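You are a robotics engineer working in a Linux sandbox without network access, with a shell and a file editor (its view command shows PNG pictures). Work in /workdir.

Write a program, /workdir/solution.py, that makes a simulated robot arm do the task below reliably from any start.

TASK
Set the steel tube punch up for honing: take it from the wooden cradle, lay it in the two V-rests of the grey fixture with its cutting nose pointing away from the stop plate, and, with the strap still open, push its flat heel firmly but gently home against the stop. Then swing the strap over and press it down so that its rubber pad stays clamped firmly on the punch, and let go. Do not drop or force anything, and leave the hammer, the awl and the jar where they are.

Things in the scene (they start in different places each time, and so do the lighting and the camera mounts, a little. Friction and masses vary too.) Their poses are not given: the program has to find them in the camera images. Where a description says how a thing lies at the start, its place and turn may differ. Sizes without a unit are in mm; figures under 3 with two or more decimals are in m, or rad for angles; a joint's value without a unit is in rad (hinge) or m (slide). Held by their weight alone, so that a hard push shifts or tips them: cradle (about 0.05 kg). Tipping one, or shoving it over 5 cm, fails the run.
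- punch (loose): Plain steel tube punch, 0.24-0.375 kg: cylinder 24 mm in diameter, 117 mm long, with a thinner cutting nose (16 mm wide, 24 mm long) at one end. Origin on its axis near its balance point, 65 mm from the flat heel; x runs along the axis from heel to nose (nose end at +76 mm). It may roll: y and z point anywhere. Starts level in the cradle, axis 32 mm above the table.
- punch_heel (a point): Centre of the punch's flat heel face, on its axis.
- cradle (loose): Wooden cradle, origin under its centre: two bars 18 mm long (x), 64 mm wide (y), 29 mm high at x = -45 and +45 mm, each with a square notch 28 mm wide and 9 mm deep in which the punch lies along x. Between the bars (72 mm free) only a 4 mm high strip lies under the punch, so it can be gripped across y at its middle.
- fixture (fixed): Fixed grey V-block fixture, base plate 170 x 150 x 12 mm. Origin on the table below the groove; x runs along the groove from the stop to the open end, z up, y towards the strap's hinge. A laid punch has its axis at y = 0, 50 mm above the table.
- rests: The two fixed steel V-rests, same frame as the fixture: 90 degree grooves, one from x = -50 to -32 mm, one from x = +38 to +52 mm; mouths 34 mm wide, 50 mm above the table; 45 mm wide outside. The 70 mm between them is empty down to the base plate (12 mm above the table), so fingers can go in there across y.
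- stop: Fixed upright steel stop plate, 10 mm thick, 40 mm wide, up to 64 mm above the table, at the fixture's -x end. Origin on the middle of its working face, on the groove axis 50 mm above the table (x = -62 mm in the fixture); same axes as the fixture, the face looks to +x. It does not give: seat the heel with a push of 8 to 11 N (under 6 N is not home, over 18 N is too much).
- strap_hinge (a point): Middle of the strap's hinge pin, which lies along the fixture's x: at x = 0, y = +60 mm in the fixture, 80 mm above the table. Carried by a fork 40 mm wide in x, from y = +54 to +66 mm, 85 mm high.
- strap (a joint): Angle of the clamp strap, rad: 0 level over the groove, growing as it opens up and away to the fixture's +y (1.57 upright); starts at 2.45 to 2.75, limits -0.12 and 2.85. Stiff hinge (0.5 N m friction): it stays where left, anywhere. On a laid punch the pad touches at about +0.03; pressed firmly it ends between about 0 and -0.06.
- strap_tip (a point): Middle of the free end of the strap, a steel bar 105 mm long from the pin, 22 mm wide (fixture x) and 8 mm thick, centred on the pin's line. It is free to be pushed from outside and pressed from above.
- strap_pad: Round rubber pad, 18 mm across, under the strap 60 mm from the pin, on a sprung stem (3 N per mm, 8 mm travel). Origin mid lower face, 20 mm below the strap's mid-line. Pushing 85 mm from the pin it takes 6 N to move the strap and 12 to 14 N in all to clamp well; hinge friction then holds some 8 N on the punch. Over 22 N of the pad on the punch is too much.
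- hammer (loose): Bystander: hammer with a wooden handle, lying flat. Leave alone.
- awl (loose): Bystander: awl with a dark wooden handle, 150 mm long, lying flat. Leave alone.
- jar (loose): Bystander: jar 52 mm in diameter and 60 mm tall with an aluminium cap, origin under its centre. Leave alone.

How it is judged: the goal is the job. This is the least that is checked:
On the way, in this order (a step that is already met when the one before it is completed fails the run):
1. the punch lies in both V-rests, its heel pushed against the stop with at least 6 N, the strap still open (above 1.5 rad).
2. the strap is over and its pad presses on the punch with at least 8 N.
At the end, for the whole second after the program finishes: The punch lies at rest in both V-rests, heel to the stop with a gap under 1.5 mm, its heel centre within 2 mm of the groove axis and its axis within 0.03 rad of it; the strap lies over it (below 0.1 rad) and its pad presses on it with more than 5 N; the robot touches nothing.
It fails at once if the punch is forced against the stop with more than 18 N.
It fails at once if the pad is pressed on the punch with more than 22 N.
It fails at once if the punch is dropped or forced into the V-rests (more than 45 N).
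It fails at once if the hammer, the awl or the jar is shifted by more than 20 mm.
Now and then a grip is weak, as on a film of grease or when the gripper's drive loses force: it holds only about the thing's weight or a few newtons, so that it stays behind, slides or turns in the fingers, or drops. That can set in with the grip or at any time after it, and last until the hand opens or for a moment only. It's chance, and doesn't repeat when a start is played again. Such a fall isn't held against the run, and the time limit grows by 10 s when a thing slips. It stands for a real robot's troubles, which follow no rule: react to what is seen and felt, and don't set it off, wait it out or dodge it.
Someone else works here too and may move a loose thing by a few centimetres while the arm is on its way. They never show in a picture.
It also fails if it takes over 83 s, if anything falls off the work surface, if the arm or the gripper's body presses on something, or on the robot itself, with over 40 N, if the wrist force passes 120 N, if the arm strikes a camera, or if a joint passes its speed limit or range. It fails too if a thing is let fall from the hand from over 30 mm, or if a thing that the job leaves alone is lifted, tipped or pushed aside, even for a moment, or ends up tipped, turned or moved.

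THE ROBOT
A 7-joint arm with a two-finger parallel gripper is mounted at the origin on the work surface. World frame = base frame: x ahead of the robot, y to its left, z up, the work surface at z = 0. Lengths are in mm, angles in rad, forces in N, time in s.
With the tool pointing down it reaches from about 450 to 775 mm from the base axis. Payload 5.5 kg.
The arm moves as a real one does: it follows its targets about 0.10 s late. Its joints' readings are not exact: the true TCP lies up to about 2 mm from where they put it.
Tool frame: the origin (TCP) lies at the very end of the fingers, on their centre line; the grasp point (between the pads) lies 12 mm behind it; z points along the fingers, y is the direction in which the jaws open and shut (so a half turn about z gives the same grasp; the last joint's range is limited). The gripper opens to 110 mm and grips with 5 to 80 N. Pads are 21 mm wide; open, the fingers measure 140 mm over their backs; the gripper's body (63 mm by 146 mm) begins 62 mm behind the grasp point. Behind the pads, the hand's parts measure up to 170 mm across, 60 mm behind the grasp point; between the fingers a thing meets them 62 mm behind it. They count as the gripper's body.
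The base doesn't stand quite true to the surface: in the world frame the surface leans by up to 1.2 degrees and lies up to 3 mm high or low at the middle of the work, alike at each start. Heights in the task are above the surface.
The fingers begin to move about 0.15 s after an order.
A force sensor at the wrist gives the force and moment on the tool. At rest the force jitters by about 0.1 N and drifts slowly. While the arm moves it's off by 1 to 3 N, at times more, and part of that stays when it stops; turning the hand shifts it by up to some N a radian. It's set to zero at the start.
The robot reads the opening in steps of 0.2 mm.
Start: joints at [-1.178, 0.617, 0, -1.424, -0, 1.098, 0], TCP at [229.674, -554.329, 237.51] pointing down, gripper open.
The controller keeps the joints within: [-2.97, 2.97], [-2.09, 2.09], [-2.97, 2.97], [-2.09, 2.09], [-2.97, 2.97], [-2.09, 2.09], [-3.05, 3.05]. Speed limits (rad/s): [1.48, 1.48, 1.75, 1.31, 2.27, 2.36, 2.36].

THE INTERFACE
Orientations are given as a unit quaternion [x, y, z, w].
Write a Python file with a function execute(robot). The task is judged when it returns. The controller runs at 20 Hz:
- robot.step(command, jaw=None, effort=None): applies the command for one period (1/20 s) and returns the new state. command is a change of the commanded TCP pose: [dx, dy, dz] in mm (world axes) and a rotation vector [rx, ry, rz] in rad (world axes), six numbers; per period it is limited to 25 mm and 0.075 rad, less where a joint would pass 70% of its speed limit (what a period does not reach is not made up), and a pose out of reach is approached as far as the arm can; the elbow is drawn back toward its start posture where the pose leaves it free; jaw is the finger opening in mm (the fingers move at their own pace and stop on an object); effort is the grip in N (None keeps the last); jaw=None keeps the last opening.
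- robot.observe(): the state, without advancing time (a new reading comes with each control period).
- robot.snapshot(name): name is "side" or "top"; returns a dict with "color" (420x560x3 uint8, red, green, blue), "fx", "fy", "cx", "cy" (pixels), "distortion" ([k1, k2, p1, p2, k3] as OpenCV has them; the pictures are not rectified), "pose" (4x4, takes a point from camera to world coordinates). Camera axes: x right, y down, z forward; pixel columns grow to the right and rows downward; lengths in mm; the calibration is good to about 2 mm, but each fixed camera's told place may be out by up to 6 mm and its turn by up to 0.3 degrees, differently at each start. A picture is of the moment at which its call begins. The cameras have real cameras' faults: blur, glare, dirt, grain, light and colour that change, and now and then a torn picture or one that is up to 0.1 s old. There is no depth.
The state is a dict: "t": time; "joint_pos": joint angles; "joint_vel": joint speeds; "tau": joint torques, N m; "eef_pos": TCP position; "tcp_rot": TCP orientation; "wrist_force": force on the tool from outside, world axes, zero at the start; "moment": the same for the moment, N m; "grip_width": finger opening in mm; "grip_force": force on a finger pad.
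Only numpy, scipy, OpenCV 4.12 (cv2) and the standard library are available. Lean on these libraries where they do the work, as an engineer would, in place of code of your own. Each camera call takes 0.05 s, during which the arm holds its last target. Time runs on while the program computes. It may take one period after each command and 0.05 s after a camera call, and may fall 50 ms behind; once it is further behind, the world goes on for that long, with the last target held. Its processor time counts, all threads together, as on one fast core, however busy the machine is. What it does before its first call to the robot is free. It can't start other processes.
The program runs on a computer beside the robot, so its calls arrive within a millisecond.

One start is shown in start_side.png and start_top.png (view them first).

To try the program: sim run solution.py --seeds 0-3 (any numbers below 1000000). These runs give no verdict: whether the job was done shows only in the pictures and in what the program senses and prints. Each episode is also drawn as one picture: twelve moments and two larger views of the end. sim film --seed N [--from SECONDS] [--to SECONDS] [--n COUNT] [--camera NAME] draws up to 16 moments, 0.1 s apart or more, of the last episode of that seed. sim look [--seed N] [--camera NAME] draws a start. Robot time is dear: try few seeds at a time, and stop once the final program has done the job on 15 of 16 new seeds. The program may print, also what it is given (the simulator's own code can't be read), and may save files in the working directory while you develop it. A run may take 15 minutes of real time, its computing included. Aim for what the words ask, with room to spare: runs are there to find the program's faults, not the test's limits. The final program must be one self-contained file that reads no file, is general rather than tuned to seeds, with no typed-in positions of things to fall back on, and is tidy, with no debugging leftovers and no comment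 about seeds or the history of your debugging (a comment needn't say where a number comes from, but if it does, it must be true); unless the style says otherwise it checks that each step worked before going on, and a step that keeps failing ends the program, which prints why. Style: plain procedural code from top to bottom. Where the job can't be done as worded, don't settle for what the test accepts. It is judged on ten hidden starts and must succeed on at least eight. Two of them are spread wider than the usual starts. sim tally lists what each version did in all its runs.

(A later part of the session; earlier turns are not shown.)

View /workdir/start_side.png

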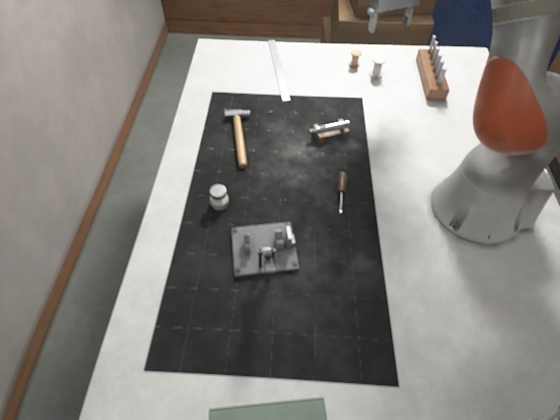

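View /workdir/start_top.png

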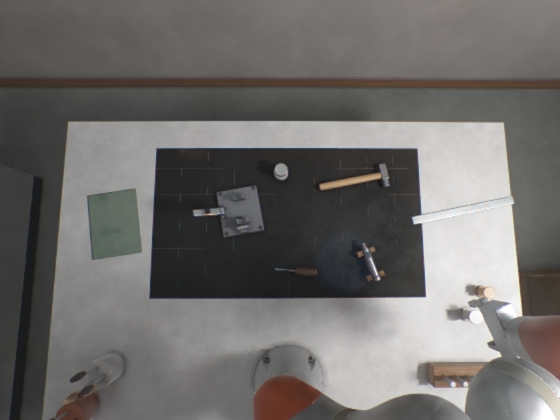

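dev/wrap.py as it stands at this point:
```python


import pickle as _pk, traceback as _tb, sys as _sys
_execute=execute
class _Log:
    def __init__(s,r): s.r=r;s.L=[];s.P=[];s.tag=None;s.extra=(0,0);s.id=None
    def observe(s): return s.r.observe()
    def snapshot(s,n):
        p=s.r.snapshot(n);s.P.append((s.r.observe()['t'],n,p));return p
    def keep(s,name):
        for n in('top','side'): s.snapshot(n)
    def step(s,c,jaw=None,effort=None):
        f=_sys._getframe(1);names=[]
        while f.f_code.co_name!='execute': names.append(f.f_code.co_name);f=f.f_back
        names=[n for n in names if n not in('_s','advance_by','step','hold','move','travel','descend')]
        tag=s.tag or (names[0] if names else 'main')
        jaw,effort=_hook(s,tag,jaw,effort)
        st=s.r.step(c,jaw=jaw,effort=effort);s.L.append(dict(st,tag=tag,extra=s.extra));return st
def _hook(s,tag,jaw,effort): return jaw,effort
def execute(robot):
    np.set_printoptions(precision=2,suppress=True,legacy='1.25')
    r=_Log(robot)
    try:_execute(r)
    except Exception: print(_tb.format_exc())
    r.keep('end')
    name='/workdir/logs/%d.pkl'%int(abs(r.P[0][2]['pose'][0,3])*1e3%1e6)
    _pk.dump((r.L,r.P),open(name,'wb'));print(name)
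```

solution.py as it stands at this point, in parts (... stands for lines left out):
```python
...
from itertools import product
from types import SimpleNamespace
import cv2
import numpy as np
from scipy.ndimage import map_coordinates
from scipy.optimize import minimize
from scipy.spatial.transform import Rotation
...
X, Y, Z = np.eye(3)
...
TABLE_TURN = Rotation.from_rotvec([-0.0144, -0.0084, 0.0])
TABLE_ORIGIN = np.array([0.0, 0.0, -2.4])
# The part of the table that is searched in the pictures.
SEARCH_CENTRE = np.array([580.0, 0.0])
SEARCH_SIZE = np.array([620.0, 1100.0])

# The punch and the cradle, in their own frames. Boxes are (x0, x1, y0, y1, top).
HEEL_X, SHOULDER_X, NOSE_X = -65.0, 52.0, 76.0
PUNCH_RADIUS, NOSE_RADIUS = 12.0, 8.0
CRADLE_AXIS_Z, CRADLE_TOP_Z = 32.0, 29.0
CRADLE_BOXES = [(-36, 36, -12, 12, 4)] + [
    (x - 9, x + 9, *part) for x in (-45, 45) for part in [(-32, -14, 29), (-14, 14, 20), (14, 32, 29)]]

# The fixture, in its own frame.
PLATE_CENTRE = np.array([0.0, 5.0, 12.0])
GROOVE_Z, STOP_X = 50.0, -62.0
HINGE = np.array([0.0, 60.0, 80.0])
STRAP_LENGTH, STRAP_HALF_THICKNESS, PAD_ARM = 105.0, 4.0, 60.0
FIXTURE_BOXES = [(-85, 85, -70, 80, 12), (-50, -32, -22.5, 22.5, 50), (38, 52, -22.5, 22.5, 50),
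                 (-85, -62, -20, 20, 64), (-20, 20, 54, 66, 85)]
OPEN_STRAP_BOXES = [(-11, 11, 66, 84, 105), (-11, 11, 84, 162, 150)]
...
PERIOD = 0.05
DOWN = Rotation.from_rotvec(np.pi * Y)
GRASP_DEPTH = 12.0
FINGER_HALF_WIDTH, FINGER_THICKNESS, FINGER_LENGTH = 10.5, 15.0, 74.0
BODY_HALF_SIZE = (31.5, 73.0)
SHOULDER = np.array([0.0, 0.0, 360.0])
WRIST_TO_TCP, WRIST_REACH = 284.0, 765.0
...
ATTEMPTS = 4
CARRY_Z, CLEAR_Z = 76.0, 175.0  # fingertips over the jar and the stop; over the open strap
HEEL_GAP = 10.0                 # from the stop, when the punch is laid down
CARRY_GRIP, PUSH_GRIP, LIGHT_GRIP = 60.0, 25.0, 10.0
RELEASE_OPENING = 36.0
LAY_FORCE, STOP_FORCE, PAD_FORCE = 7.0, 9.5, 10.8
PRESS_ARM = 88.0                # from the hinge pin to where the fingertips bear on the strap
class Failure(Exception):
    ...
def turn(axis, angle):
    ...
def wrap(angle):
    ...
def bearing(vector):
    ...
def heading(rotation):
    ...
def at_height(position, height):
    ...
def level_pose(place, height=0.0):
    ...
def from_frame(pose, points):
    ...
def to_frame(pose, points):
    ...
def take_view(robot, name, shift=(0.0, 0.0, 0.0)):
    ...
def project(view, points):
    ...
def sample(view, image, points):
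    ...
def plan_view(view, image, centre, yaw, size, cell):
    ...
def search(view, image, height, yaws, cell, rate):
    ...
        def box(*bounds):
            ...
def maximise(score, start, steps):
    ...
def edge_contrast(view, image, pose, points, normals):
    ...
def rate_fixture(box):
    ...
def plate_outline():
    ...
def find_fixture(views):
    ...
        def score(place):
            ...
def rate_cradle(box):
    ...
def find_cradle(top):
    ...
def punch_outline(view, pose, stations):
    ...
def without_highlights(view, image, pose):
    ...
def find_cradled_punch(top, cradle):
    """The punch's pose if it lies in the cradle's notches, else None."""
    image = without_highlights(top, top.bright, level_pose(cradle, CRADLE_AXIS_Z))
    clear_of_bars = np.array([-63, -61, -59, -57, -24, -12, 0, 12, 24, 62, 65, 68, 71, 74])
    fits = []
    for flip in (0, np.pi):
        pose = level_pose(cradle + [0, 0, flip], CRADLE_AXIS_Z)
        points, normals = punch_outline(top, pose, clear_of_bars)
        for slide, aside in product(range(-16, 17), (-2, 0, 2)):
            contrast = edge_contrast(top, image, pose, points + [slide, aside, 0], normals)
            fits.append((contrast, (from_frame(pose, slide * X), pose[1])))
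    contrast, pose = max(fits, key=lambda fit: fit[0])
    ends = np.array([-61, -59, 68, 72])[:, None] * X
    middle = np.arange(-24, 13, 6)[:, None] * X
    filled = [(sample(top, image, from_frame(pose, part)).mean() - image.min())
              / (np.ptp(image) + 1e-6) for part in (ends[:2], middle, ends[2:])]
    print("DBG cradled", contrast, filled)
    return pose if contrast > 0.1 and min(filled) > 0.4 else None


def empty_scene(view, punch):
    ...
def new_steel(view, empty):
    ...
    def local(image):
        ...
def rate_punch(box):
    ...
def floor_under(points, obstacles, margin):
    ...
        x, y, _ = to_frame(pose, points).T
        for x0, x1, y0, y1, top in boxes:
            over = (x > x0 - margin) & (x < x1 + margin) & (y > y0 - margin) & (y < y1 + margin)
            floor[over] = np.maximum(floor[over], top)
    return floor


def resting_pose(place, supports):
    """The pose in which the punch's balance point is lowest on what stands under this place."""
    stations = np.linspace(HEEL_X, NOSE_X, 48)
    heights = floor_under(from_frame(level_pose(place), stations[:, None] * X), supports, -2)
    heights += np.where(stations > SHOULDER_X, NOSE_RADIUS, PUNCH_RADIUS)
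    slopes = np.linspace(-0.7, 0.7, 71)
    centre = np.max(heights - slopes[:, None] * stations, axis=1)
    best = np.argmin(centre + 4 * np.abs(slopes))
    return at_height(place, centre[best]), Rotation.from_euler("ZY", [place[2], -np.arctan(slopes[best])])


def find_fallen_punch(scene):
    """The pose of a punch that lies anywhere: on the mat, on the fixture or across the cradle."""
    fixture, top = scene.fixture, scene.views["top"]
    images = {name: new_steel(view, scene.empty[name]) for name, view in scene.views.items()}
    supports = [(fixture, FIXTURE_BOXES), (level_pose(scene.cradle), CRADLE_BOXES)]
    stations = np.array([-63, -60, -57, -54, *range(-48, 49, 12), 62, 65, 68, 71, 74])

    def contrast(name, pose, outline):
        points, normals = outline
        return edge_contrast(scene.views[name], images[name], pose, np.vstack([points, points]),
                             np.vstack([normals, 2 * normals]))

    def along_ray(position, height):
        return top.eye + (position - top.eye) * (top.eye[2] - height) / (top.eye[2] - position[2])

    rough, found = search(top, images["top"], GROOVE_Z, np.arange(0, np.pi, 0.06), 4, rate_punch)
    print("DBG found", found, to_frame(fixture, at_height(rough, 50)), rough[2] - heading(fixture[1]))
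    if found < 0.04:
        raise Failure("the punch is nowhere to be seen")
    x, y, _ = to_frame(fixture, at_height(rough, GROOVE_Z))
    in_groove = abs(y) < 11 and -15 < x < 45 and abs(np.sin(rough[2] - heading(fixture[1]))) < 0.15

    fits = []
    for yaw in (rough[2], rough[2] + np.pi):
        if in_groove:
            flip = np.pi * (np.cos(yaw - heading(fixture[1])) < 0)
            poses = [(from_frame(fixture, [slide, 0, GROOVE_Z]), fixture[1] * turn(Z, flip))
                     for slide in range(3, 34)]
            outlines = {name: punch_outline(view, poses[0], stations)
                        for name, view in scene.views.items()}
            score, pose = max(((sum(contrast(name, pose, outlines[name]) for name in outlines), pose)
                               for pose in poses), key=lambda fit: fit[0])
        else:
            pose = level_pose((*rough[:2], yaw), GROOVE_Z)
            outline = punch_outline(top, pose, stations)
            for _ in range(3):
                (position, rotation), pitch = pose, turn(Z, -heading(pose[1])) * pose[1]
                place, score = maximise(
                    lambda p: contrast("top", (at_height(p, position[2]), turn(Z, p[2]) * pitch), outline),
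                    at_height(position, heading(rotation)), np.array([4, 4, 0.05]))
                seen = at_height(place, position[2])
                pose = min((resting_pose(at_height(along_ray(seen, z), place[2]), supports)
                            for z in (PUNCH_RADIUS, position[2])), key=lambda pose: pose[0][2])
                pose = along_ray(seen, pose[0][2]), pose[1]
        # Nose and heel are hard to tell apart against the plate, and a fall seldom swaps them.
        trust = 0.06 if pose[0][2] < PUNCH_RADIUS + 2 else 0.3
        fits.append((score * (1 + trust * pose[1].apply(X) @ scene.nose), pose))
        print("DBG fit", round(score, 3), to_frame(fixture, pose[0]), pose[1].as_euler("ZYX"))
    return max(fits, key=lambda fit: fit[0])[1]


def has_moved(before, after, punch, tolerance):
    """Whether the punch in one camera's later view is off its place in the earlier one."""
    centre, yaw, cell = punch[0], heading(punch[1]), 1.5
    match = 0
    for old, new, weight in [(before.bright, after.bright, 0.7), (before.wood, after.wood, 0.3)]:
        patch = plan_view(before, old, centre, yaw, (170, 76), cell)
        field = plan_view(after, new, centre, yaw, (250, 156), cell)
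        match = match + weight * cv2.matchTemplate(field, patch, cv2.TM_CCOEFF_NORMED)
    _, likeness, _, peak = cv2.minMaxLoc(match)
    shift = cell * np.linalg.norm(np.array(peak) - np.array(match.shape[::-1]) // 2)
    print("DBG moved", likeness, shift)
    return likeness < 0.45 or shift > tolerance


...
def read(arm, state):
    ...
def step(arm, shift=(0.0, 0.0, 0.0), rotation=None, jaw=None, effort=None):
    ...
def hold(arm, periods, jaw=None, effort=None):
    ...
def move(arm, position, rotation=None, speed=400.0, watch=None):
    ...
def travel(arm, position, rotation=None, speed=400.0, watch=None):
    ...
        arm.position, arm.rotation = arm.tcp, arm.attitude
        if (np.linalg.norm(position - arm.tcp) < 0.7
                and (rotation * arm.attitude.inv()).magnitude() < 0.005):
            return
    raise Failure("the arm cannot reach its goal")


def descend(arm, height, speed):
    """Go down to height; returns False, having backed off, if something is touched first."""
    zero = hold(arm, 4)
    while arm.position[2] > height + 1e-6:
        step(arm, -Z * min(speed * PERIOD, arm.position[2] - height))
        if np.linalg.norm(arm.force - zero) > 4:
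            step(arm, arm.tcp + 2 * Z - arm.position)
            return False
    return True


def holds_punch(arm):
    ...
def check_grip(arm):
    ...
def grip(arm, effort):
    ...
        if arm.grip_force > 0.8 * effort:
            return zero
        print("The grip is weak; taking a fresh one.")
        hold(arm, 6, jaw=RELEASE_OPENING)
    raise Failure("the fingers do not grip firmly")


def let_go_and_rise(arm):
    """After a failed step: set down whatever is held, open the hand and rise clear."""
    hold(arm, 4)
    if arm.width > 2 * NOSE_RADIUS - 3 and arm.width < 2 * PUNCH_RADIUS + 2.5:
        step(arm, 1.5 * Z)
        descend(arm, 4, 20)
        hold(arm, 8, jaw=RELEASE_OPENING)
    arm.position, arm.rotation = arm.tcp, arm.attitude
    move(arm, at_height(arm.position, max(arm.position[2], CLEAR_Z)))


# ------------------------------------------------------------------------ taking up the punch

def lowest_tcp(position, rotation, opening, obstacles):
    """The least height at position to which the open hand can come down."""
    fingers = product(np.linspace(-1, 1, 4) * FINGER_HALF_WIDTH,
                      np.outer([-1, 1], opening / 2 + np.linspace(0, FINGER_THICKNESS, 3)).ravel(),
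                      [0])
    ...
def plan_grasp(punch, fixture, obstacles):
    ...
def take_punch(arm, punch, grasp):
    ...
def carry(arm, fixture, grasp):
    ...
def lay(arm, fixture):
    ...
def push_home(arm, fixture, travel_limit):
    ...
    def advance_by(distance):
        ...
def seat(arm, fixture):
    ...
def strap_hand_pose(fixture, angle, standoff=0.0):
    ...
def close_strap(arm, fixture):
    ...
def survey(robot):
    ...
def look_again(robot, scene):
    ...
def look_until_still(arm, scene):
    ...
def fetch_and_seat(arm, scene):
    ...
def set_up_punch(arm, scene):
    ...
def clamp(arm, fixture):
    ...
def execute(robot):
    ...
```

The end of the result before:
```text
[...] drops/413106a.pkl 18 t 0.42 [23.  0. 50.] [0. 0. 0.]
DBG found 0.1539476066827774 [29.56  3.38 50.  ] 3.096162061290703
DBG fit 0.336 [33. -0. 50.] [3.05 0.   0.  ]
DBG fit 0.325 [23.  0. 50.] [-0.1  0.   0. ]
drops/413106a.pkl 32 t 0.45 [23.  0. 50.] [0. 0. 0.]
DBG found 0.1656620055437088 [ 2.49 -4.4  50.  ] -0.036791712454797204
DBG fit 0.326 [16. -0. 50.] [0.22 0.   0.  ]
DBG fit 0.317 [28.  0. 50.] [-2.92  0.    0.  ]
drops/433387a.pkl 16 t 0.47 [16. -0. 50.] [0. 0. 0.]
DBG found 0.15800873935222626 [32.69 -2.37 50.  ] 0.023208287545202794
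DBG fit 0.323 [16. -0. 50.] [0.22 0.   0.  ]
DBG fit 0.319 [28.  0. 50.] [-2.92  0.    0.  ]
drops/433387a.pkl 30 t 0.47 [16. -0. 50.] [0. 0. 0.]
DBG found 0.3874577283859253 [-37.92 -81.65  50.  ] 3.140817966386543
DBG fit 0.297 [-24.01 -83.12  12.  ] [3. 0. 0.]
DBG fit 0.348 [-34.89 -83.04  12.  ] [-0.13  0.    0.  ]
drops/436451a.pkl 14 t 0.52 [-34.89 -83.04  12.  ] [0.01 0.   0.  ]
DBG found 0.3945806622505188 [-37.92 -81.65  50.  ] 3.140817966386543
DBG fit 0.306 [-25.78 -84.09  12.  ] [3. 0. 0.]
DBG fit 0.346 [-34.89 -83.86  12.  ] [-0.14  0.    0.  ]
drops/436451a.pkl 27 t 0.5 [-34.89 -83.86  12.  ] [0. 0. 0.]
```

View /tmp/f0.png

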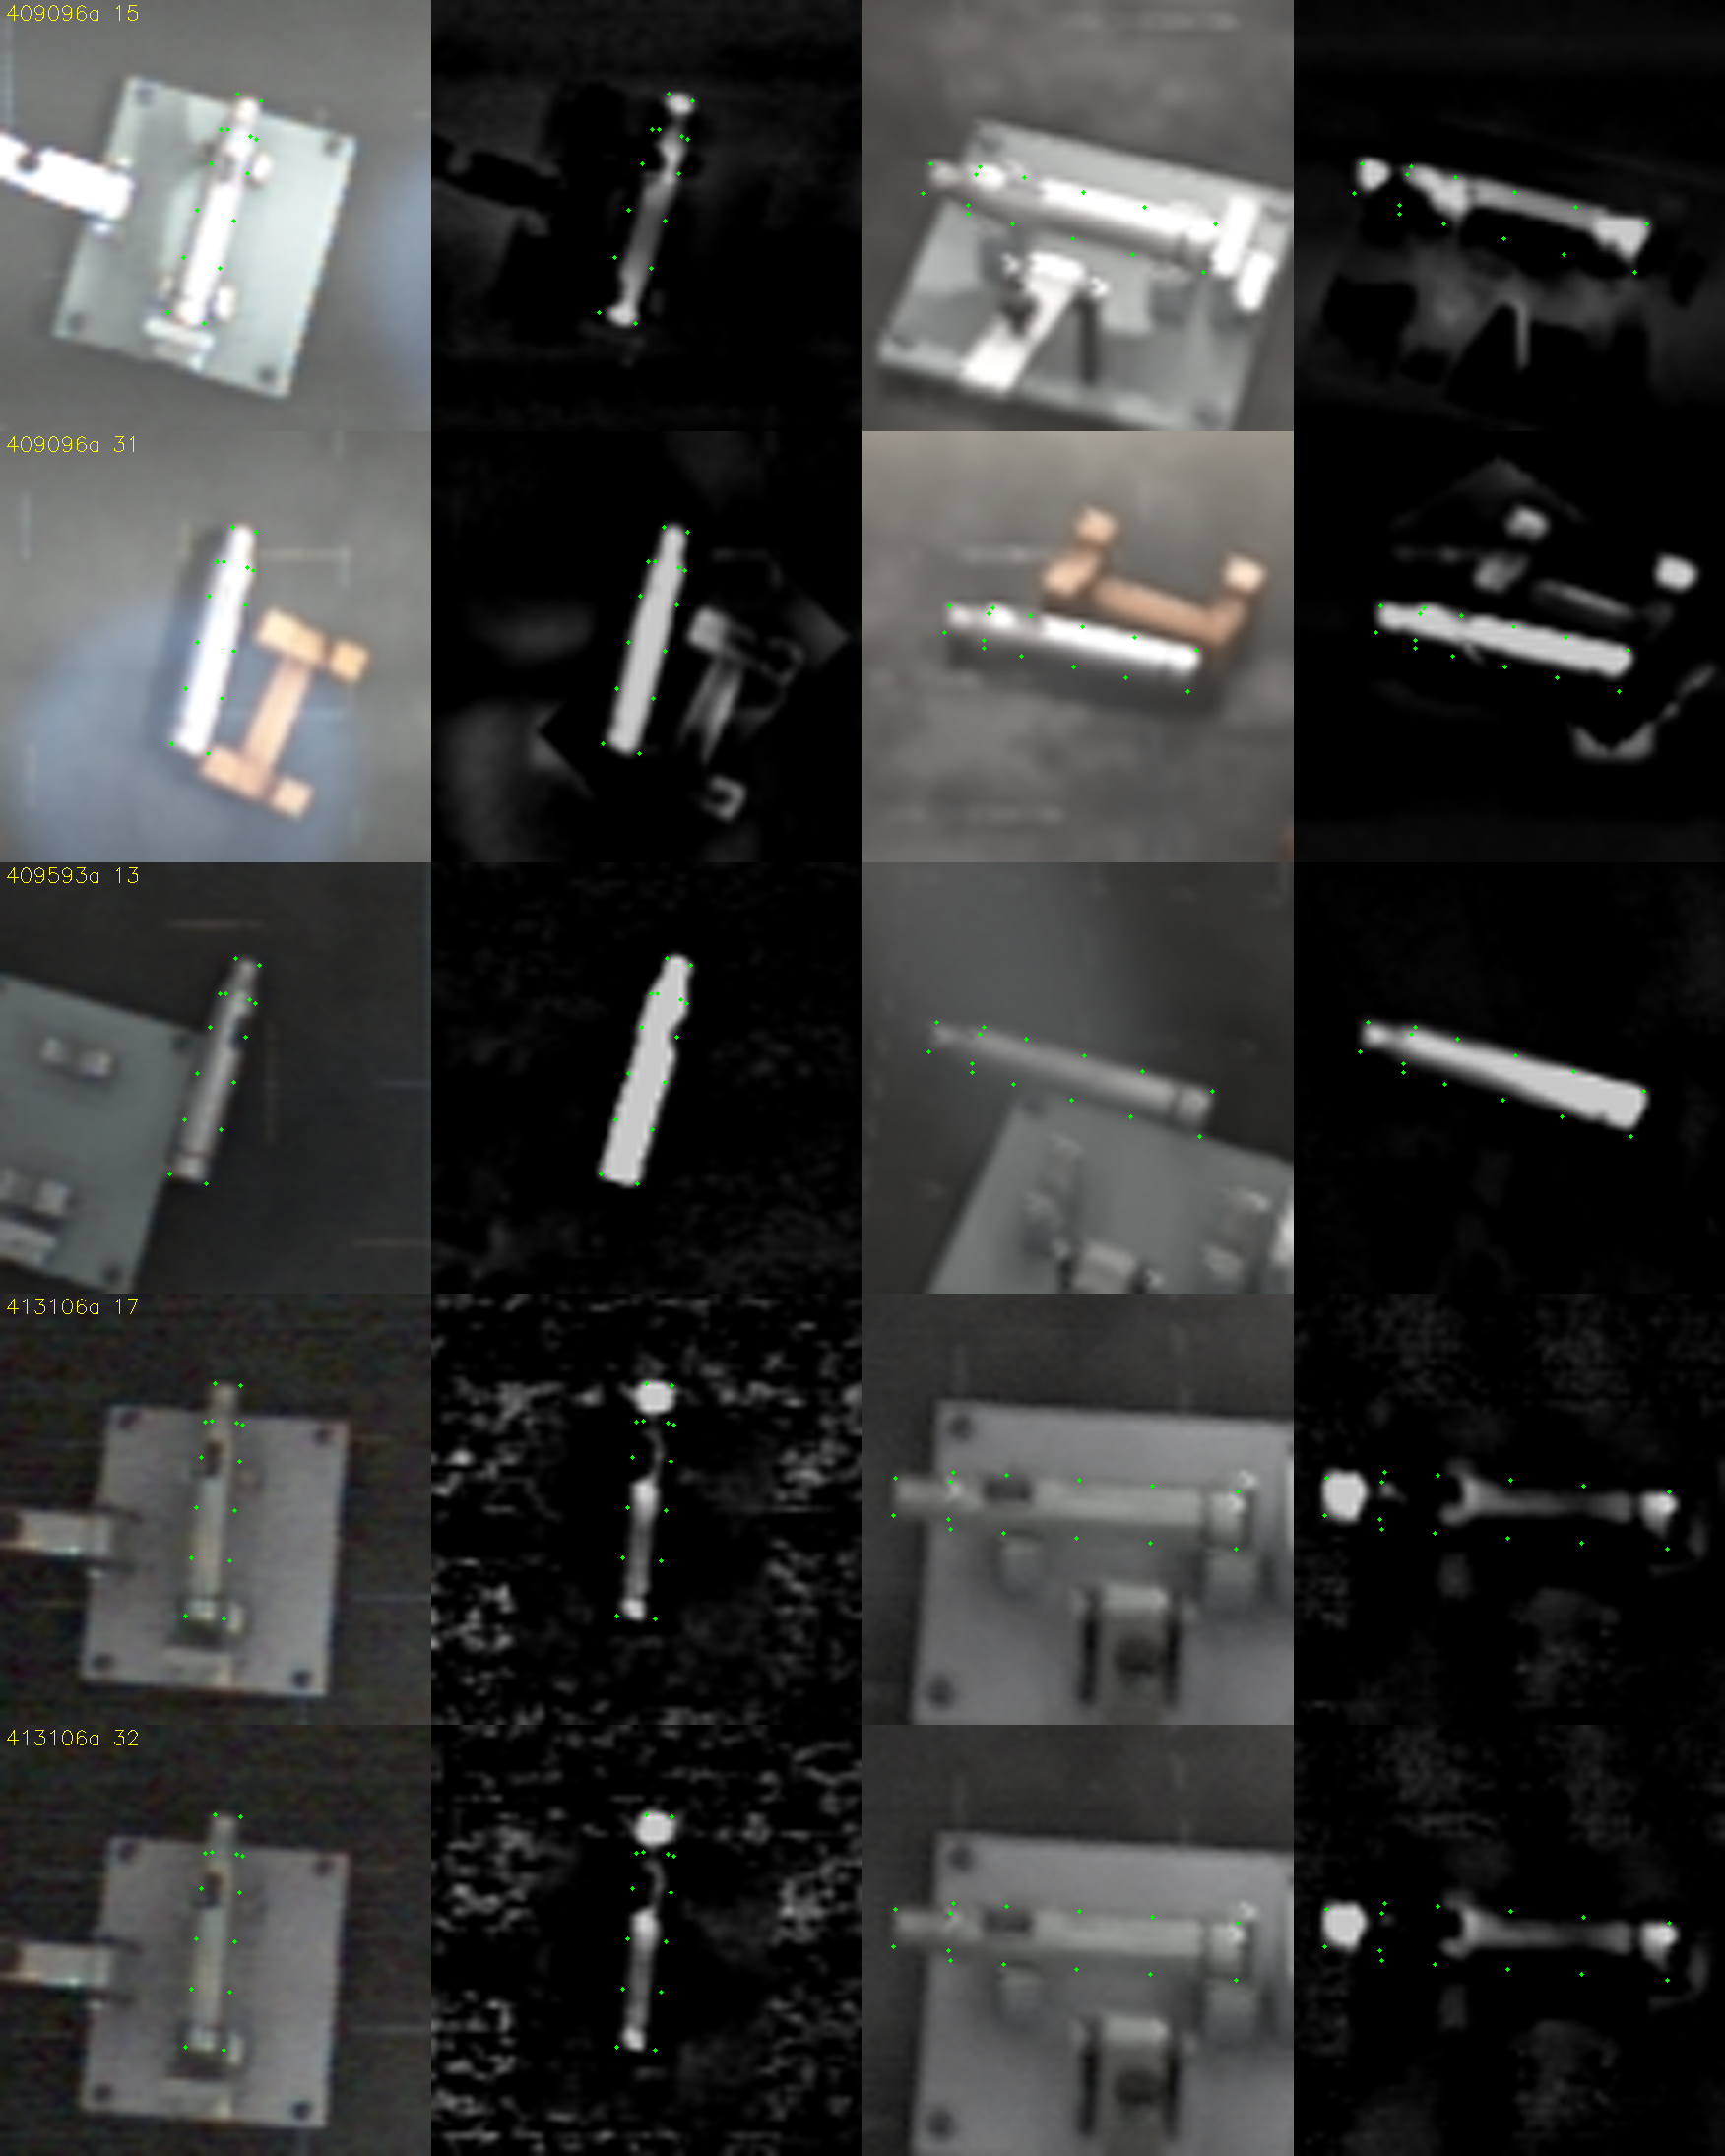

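```bash
cd /workdir; python3 - <<'E'
s=open('solution.py').read()
def rep(a,b):
    global s
    assert s.count(a)==1,a
    s=s.replace(a,b)
def between(a,b,new):
    global s
    i=s.index(a);j=s.index(b,i);s=s[:i]+new+s[j:]
rep('min(filled) > 0.4','min(filled) > 0.55')
between('def find_fallen_punch','def has_moved','''def fallen_contrast(view, image, pose, outline):
    """Outline contrast at two widths, since often only a streak of the punch stands out."""
    points, normals = outline
    return (edge_contrast(view, image, pose, points, normals)
            + edge_contrast(view, image, pose, points, 2 * normals))


def fit_in_groove(scene, images, yaw):
    """Score and pose of a punch that lies in the rests, pointing about along yaw."""
    fixture = scene.fixture
    rotation = fixture[1] * turn(Z, np.pi * (np.cos(yaw - heading(fixture[1])) < 0))
    poses = [(from_frame(fixture, [slide, 0, GROOVE_Z]), rotation) for slide in range(3, 34)]
    scores = 0
    for name, view in scene.views.items():
        outline = punch_outline(view, poses[0], OUTLINE_STATIONS)
        scores += np.array([fallen_contrast(view, images[name], pose, outline) for pose in poses])
    return scores.max(), poses[scores.argmax()]


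def fit_on_supports(top, image, rough, supports):
    """Score and pose of a punch near the rough place; its height and tilt follow from supports."""
    def on_ray(position, height):
        return top.eye + (position - top.eye) * (top.eye[2] - height) / (top.eye[2] - position[2])

    def score(place):
        return fallen_contrast(top, image, (at_height(place, height), turn(Z, place[2]) * tilt),
                               outline)

    place, height, tilt = rough, GROOVE_Z, Rotation.identity()
    outline = punch_outline(top, level_pose(rough, height), OUTLINE_STATIONS)
    place = max((rough + turn(Z, rough[2]).apply(slide * X) for slide in range(-28, 29, 4)), key=score)
    for _ in range(3):
        place, contrast = maximise(score, place, np.array([4, 4, 0.05]))
        seen = at_height(place, height)
        height, pitch = min(resting_height(at_height(on_ray(seen, guess), place[2]), supports)
                            for guess in (PUNCH_RADIUS, height))
        place, tilt = at_height(on_ray(seen, height), place[2]), turn(Y, pitch)
    return contrast, (at_height(place, height), turn(Z, place[2]) * tilt)


def find_fallen_punch(scene):
    """The pose of a punch that lies anywhere: on the mat, on the fixture or across the cradle."""
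    fixture, top = scene.fixture, scene.views["top"]
    images = {name: new_steel(view, scene.empty[name]) for name, view in scene.views.items()}
    rough, found = search(top, images["top"], GROOVE_Z, np.arange(0, np.pi, 0.06), 4, rate_punch)
    print("DBG found", found, to_frame(fixture, at_height(rough, 50)), rough[2] - heading(fixture[1]))
    if found < 0.04:
        raise Failure("the punch is nowhere to be seen")
    x, y, _ = to_frame(fixture, at_height(rough, GROOVE_Z))
    if abs(y) < 11 and -15 < x < 45 and abs(np.sin(rough[2] - heading(fixture[1]))) < 0.15:
        fits = [fit_in_groove(scene, images, rough[2] + flip) for flip in (0, np.pi)]
    else:
        supports = [(fixture, FIXTURE_BOXES), (level_pose(scene.cradle), CRADLE_BOXES)]
        fits = [fit_on_supports(top, images["top"], rough + flip * Z, supports) for flip in (0, np.pi)]
    print("DBG fits", [(round(score, 3), to_frame(fixture, pose[0])) for score, pose in fits])

    # Nose and heel are hard to tell apart against the plate, and a fall seldom swaps them.
    trust = 0.04 if fits[0][1][0][2] < PUNCH_RADIUS + 2 else 0.3
    return max(fits, key=lambda fit: fit[0] * (1 + trust * fit[1][1].apply(X) @ scene.nose))[1]


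''')
rep('''def resting_pose(place, supports):
    """The pose in which the punch's balance point is lowest on what stands under this place."""''','''def resting_height(place, supports):
    """Height and pitch at which the punch's balance point is lowest on what stands under it."""''')
rep('''return at_height(place, centre[best]), Rotation.from_euler("ZY", [place[2], -np.arctan(slopes[best])])''','return centre[best], -np.arctan(slopes[best])')
rep('CRADLE_AXIS_Z, CRADLE_TOP_Z =','OUTLINE_STATIONS = np.array([-63, -60, -57, -54, *range(-48, 49, 12), 62, 65, 68, 71, 74])\nCRADLE_AXIS_Z, CRADLE_TOP_Z =')
rep('def descend(arm, height, speed):','def descend(arm, height, speed, force=4.0):')
rep('np.linalg.norm(arm.force - zero) > 4:','np.linalg.norm(arm.force - zero) > force:')
between('def let_go_and_rise','# ---','''def let_go_and_rise(arm):
    """After a failed step: set down whatever is held, open the hand and rise clear."""
    hold(arm, 4)
    if arm.grip_force > 2 and arm.width > NOSE_RADIUS:
        move(arm, arm.tcp + 1.5 * Z)
        step(arm, effort=LIGHT_GRIP)
        descend(arm, 4, 20, force=LAY_FORCE)
        hold(arm, 8, jaw=RELEASE_OPENING)
    arm.position, arm.rotation = arm.tcp, arm.attitude
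    move(arm, at_height(arm.position, max(arm.position[2], CLEAR_Z)))


''')
open('solution.py','w').write(s)
s=open('dev/wrap.py').read()
rep('''        st=s.r.step(c,jaw=jaw,effort=effort);''','''        if s.L and s.L[-1]['t']>81 and not hasattr(s,'sv'): s.sv=_pk.dump((s.L,s.P),open('/workdir/logs/%d.pkl'%int(abs(s.P[0][2]['pose'][0,3])*1e3%1e6),'wb'))
        st=s.r.step(c,jaw=jaw,effort=effort);''')
open('dev/wrap.py','w').write(s)
E
python3 dev/fall.py 'drops/*' 1 | grep -v DBG
cat solution.py dev/wrap.py dev/drop.py > dev/t.py; sim run dev/t.py --seeds 12-14 | grep -vE "drawn|cradled|printed"; sim run dev/t.py --seeds 17-19 | grep -vE "drawn|cradled|printed"
```

```text
drops/409096a.pkl 15 t 0.42 [ 9.  0. 50.] [0. 0. 0.]
drops/409593a.pkl 14 t 0.53 [ 61.14 -82.6   12.  ] [0.03 0.   0.  ]
drops/413106a.pkl 18 t 0.44 [23.  0. 50.] [0. 0. 0.]
drops/433387a.pkl 16 t 0.46 [16. -0. 50.] [0. 0. 0.]
drops/436451a.pkl 14 t 0.59 [-34.89 -83.04  12.  ] [0.01 0.   0.  ]
seed 12: ran (56.7 s, 1.5 s of it while the program computed)
  peaks (forces smoothed over 0.04 s; joint_speed as a share of its limit): {'wrist_N': 12.47, 'joint_speed': 0.5}
    DBG fixture [479.44  89.9    0.  ] -0.188787242367386 [ 0.53 -1.03  0.  ]
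    DBG plan [ 569.19 -231.3    32.  ] [-0.05  0.    0.  ] 0 56 [ 569.19 -231.3    20.  ] [ 569.19 -231.3    20.  ]
    DBG moved 0.9898141622543335 0.0
    DBG gave [-0.  0.  0.]
    DBG weight 3.351554259106487 23.040000000000003
    HARNESS drop at 0.4102347274412461 [560.81 -91.66  79.54] 10.0917
    Attempt 1 at the punch: the punch slipped out of the fingers.
    DBG found 0.39663851261138916 [ 123.84 -182.91   50.  ] 0.248787242367386
    DBG fits [(0.688, array([ 131.63, -182.91,   12.  ])), (0.592, array([ 141.8 , -180.69,   12.  ]))]
    DBG moved 0.28328976035118103 7.648529270389177
    DBG found 0.3773867189884186 [ 140.52 -232.32   50.  ] 0.248787242367386
    DBG fits [(0.683, array([ 145.9 , -237.12,   12.  ])), (0.574, array([ 156.39, -234.54,   12.  ]))]
    DBG moved 0.9490286707878113 6.0
    DBG found 0.3928445279598236 [ 142.49 -240.08   50.  ] 0.248787242367386
    DBG fits [(0.674, array([ 147.69, -243.66,   12.  ])), (0.611, array([ 157.67, -241.08,   12.  ]))]
    DBG moved 0.9979991912841797 0.0
    DBG plan [ 578.78 -177.14   12.  ] [0.07 0.   0.  ] 0 56 [ 578.78 -177.14    7.  ] [ 576.55 -147.22    3.  ]
    DBG moved 0.9927275776863098 0.0
    DBG gave [0. 0. 0.]
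    DBG weight 2.949864318463217 23.040000000000003
    DBG lay [13.01 -3.11 40.89]
    DBG push [ 2.31  0.02 38.05] 1.4805490258391953 10.538471596230428 [11.01 -1.34  0.68]
    DBG press -0.035476890516452295 453.8665092484041 10.995097105601891 [-0.74  1.37 12.63] [-0.16 -0.22 -0.  ] -2.0171456807695045
    Done: the punch is home and the pad was pressed on it with about 11 N.
    /workdir/logs/421854.pkl
seed 13: ran (56.97 s, 0.62 s of it while the program computed)
  peaks (forces smoothed over 0.04 s; joint_speed as a share of its limit): {'wrist_N': 12.97, 'joint_speed': 0.49}
    DBG fixture [610.91  61.94   0.  ] -0.140817966386543 [-4.1  -0.98  0.  ]
    DBG plan [ 485.04 -124.3    32.  ] [-0.36  0.    0.  ] 0 56 [ 485.04 -124.3    20.  ] [ 485.04 -124.3    20.  ]
    DBG moved 0.9746565222740173 0.0
    DBG gave [-0.  0.  0.]
    DBG weight 2.5524307624507068 23.040000000000003
    HARNESS drop at 0.1212533450568015 [511.41 -98.91  79.21] 9.775
    Attempt 1 at the punch: the punch slipped out of the fingers.
    DBG found 0.38811105489730835 [-37.92 -81.65  50.  ] 3.140817966386543
    DBG fits [(0.592, array([-25.77, -83.1 ,  12.  ])), (0.695, array([-34.63, -83.01,  12.  ]))]
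    DBG moved 0.9200127124786377 0.0
    DBG plan [564.96 -15.39  12.  ] [-0.13  0.    0.  ] 0 56 [564.96 -15.39  15.  ] [558.95 -59.98   3.  ]
    DBG moved 0.9966639280319214 0.0
    The grip is weak; taking a fresh one.
    DBG gave [0. 0. 0.]
    DBG weight 2.5640429714345374 23.040000000000003
    DBG lay [13.07 -2.38 40.83]
    DBG push [ 4.65  0.12 38.04] 1.046124734450495 10.059998474658263 [10.23 -0.25  1.13]
    DBG press -0.0414768905164523 418.0550237645452 11.61473544687998 [-1.21  2.81 12.65] [-0.15 -0.09  0.13] -1.5886593151339254
    Done: the punch is home and the pad was pressed on it with about 12 N.
    /workdir/logs/436451.pkl
seed 14: ran (57.51 s, 1.51 s of it while the program computed)
  peaks (forces smoothed over 0.04 s; joint_speed as a share of its limit): {'wrist_N': 12.78, 'joint_speed': 0.64}
    DBG fixture [657.46  50.99   0.  ] 0.2166233452479767 [ 2.74 -2.02  0.  ]
    DBG plan [ 626.57 -169.5    32.  ] [0.75 0.   0.  ] 0 56 [ 626.57 -169.5    20.  ] [ 626.57 -169.5    20.  ]
    DBG moved 0.9736744165420532 0.0
    DBG gave [0. 0. 0.]
    DBG weight 2.769647161466622 23.040000000000003
    HARNESS drop at 0.6178416346643865 [663.55 -21.16  79.37] 10.45
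    Attempt 1 at the punch: the punch slipped out of the fingers.
    DBG found 0.07984773814678192 [-681.58   23.01   50.  ] 0.7433766547520233
    DBG fits [(0.138, array([-683.61,   38.14,   12.  ])), (0.13, array([-698.24,   25.9 ,   12.  ]))]
    DBG moved 0.963891863822937 3.3541019662496847
    DBG found 0.075856052339077 [-684.52   20.3    50.  ] 0.7433766547520233
    DBG fits [(0.167, array([-687.88,   41.84,   12.  ])), (0.126, array([-702.32,   19.53,   12.  ]))]
    DBG moved 0.9804238080978394 3.0
    DBG found 0.06468185037374496 [35.2  -8.59 50.  ] 0.2633766547520233
    DBG fits [(0.29, array([ 19.59, -11.33,  52.6 ])), (0.271, array([28.53, -3.44, 61.44]))]
    DBG moved 0.9649587273597717 0.0
    DBG plan [679.03  44.13  52.6 ] [ 0.51 -0.41  0.  ] 0 56 [683.25  46.49  41.62] [683.25  46.49  41.62]
    DBG moved 0.987441897392273 0.0
    DBG gave [ 2.04 -3.67 -0.  ]
    DBG weight 2.495847042624371 23.94
    DBG lay [13.18 -3.58 38.43]
    DBG push [ 1.31 -0.06 38.09] 1.5086244731174454 10.394647486760201 [10.49  0.06  1.17]
    DBG press -0.0414768905164523 433.47351334432074 11.177670056445747 [-1.3   1.6  12.53] [-0.13  0.23 -0.12] -1.0908981762477095
    Done: the punch is home and the pad was pressed on it with about 11 N.
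    /workdir/logs/433387.pkl
3 run
seed 17: stopped at 58.99 s: the program stopped with an error, or used up its computing time (58.99 s, 2.99 s of it while the program computed)
  peaks (forces smoothed over 0.04 s; joint_speed as a share of its limit): {'wrist_N': 4.63, 'joint_speed': 0.54}
    Traceback (most recent call last):
      File "/workdir/dev/t.py", line 894, in execute
        _pk.dump((r.L,r.P),open(name,'wb'));print(name)
        ~~~~~~~~^^^^^^^^^^^^^^^^^^^^^^^^^^^
    OSError: [Errno 27] File too large
    DBG fixture [598.06  60.63   0.  ] -0.0780427115268152 [ 3.5  -4.44  0.  ]
    DBG plan [ 417.   -210.41   32.  ] [0.24 0.   0.  ] 0 56 [ 417.   -210.41   20.  ] [ 417.   -210.41   20.  ]
    DBG moved 0.9857908487319946 0.0
    The grip is weak; taking a fresh one.
    DBG gave [0. 0. 0.]
    DBG weight 3.012737838589178 23.040000000000003
    HARNESS drop at 0.7470927871283579 [588.48   2.39  78.44] 12.125
    Attempt 1 at the punch: the punch slipped out of the fingers.
    DBG found 0.09770603477954865 [-556.26 -566.21   50.  ] 1.3380427115268152
    DBG fits [(0.252, array([-578.67, -601.36,   12.  ])), (0.255, array([-575.09, -604.41,   12.  ]))]
    DBG moved 0.9835739135742188 4.743416490252569
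    DBG found 0.09026393294334412 [-564.04 -564.37   50.  ] 1.3380427115268152
    DBG fits [(0.228, array([-585.29, -595.42,   12.  ])), (0.235, array([-580.85, -595.72,   12.  ]))]
    DBG moved 0.9882463216781616 3.3541019662496847
    DBG found 0.07437179237604141 [-567.93 -563.45   50.  ] 1.3380427115268152
    DBG fits [(0.213, array([-591.79, -585.32,   12.  ])), (0.222, array([-588.24, -586.6 ,   12.  ]))]
    DBG moved 0.9847335815429688 3.3541019662496847
    DBG found 0.05559387058019638 [-571.82 -562.52   50.  ] 1.3380427115268152
    DBG fits [(0.156, array([-596.42, -586.08,   12.  ])), (0.178, array([-583.32, -578.99,   12.  ]))]
    DBG moved 0.9870766401290894 2.121320343559643
    DBG found 0.06003839895129204 [-574.79 -557.71   50.  ] 1.3380427115268152
    DBG fits [(0.11, array([-589.  , -583.38,   12.  ])), (0.155, array([-588.96, -570.1 ,   12.  ]))]
    DBG moved 0.991585373878479 2.121320343559643
    DBG found 0.04074130207300186 [-223.   -315.56   50.  ] 1.9980427115268151
    DBG fits [(0.16, array([-234.94, -297.63,   12.  ])), (0.084, array([-213.47, -351.5 ,   12.  ]))]
    DBG moved 0.9977017641067505 0.0
    Attempt 2 at the punch: the punch lies where the fingers cannot get at it.
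    DBG moved 0.9965310096740723 0.0
    DBG plan [ 406.33 -212.71   32.  ] [-2.9  0.   0. ] 0 56 [ 406.33 -212.71   20.  ] [ 406.33 -212.71   20.  ]
    DBG moved 0.984058141708374 0.0
    Attempt 3 at the punch: the fingers closed to 1 mm, not on the punch.
    DBG moved 0.998173713684082 0.0
    DBG plan [ 406.36 -212.64   32.  ] [-2.91  0.    0.  ] 0 56 [ 406.36 -212.64   20.  ] [ 406.36 -212.64   20.  ]
    DBG moved 0.9818001985549927 0.0
    Attempt 4 at the punch: the fingers closed to 1 mm, not on the punch.
    DBG moved 0.9973171949386597 0.0
    DBG plan [ 406.34 -212.65   32.  ] [-2.91  0.    0.  ] 0 56 [ 406.34 -212.65   20.  ] [ 406.34 -212.65   20.  ]
    DBG moved 0.9824128150939941 0.0
    Attempt 5 at the punch: the fingers closed to 1 mm, not on the punch.
    Stopped: the punch could not be seated.
seed 18: ran (22.32 s, 1.72 s of it while the program computed)
  peaks (forces smoothed over 0.04 s; joint_speed as a share of its limit): {'wrist_N': 4.59, 'joint_speed': 0.48}
    DBG fixture [645.57  71.86   0.  ] -0.25306579336677565 [-0.39  3.8   0.  ]
    DBG plan [ 530.01 -129.06   32.  ] [0.11 0.   0.  ] 0 56 [ 530.01 -129.06   20.  ] [ 530.01 -129.06   20.  ]
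    DBG moved 0.9410145282745361 2.121320343559643
    DBG gave [ 0.23 -2.09 -0.  ]
    DBG weight 3.0053370366124517 23.040000000000003
    HARNESS drop at 0.7268853906043171 [637.66  23.44  78.51] 10.4167
    Attempt 1 at the punch: the punch slipped out of the fingers.
    DBG found 0.21733401715755463 [  6.31 -21.83  50.  ] 0.49306579336677564
    DBG fits [(0.299, array([-10.03, -33.54,  42.14])), (0.228, array([ -2.04, -27.27,  44.82]))]
    DBG moved 0.9964422583580017 0.0
    Attempt 2 at the punch: the punch lies where the fingers cannot get at it.
    DBG found 0.21918480098247528 [  6.31 -21.83  50.  ] 0.49306579336677564
    DBG fits [(0.3, array([-10.07, -33.48,  42.14])), (0.233, array([ -0.48, -28.59,  46.02]))]
    DBG moved 0.9970968961715698 0.0
    Attempt 3 at the punch: the punch lies where the fingers cannot get at it.
    DBG found 0.21884900331497192 [  6.31 -21.83  50.  ] 0.49306579336677564
    DBG fits [(0.3, array([-10.02, -33.53,  42.14])), (0.232, array([ -0.49, -28.52,  46.02]))]
    DBG moved 0.9967667460441589 0.0
    Attempt 4 at the punch: the punch lies where the fingers cannot get at it.
    DBG found 0.2188561111688614 [  6.31 -21.83  50.  ] 0.49306579336677564
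    DBG fits [(0.301, array([ -9.96, -33.53,  42.14])), (0.23, array([ -1.98, -27.28,  44.82]))]
    DBG moved 0.995559573173523 0.0
    Attempt 5 at the punch: the punch lies where the fingers cannot get at it.
    Stopped: the punch could not be seated.
    /workdir/logs/422844.pkl
seed 19: ran (58.11 s, 0.66 s of it while the program computed)
  peaks (forces smoothed over 0.04 s; joint_speed as a share of its limit): {'wrist_N': 12.61, 'joint_speed': 0.54}
    DBG fixture [574.11 219.06   0.  ] -0.26041186854121234 [ 2.04 -1.91  0.  ]
    DBG plan [ 403.17 -281.92   32.  ] [0.07 0.   0.  ] 0 56 [ 403.17 -281.92   20.  ] [ 403.17 -281.92   20.  ]
    DBG moved 0.9979405403137207 0.0
    DBG gave [ 0.05 -0.7  -0.  ]
    DBG weight 3.089052224105365 23.040000000000003
    HARNESS drop at 0.862791521825341 [591.25 152.93  76.26] 11.1833
    Attempt 1 at the punch: the punch slipped out of the fingers.
    DBG found 0.29887858033180237 [34.34  1.88 50.  ] 3.140411868541212
    DBG fits [(0.874, array([33., -0., 50.])), (0.875, array([23., -0., 50.]))]
    DBG moved 0.9994342923164368 0.0
    DBG plan [596.34 213.13  50.  ] [-0.26  0.    0.  ] -7 56 [589.57 214.94  38.  ] [589.57 214.94  38.  ]
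    DBG moved 0.9685322046279907 0.0
    DBG gave [-0.9  -3.38 -0.  ]
    DBG weight 3.089974974993505 23.040000000000003
    DBG lay [ 6.02 -4.54 32.49]
    The grip is weak; taking a fresh one.
    DBG push [ 4.87  0.07 38.05] 1.4508462169622027 10.491658649268901 [10.77 -0.15  1.17]
    DBG press -0.0384768905164523 416.6943186635346 11.606634673506827 [-1.02  1.48 12.63] [ 0.04 -0.26 -0.25] -2.052383089452304
    Done: the punch is home and the pad was pressed on it with about 12 N.
    /workdir/logs/435793.pkl
3 run
```

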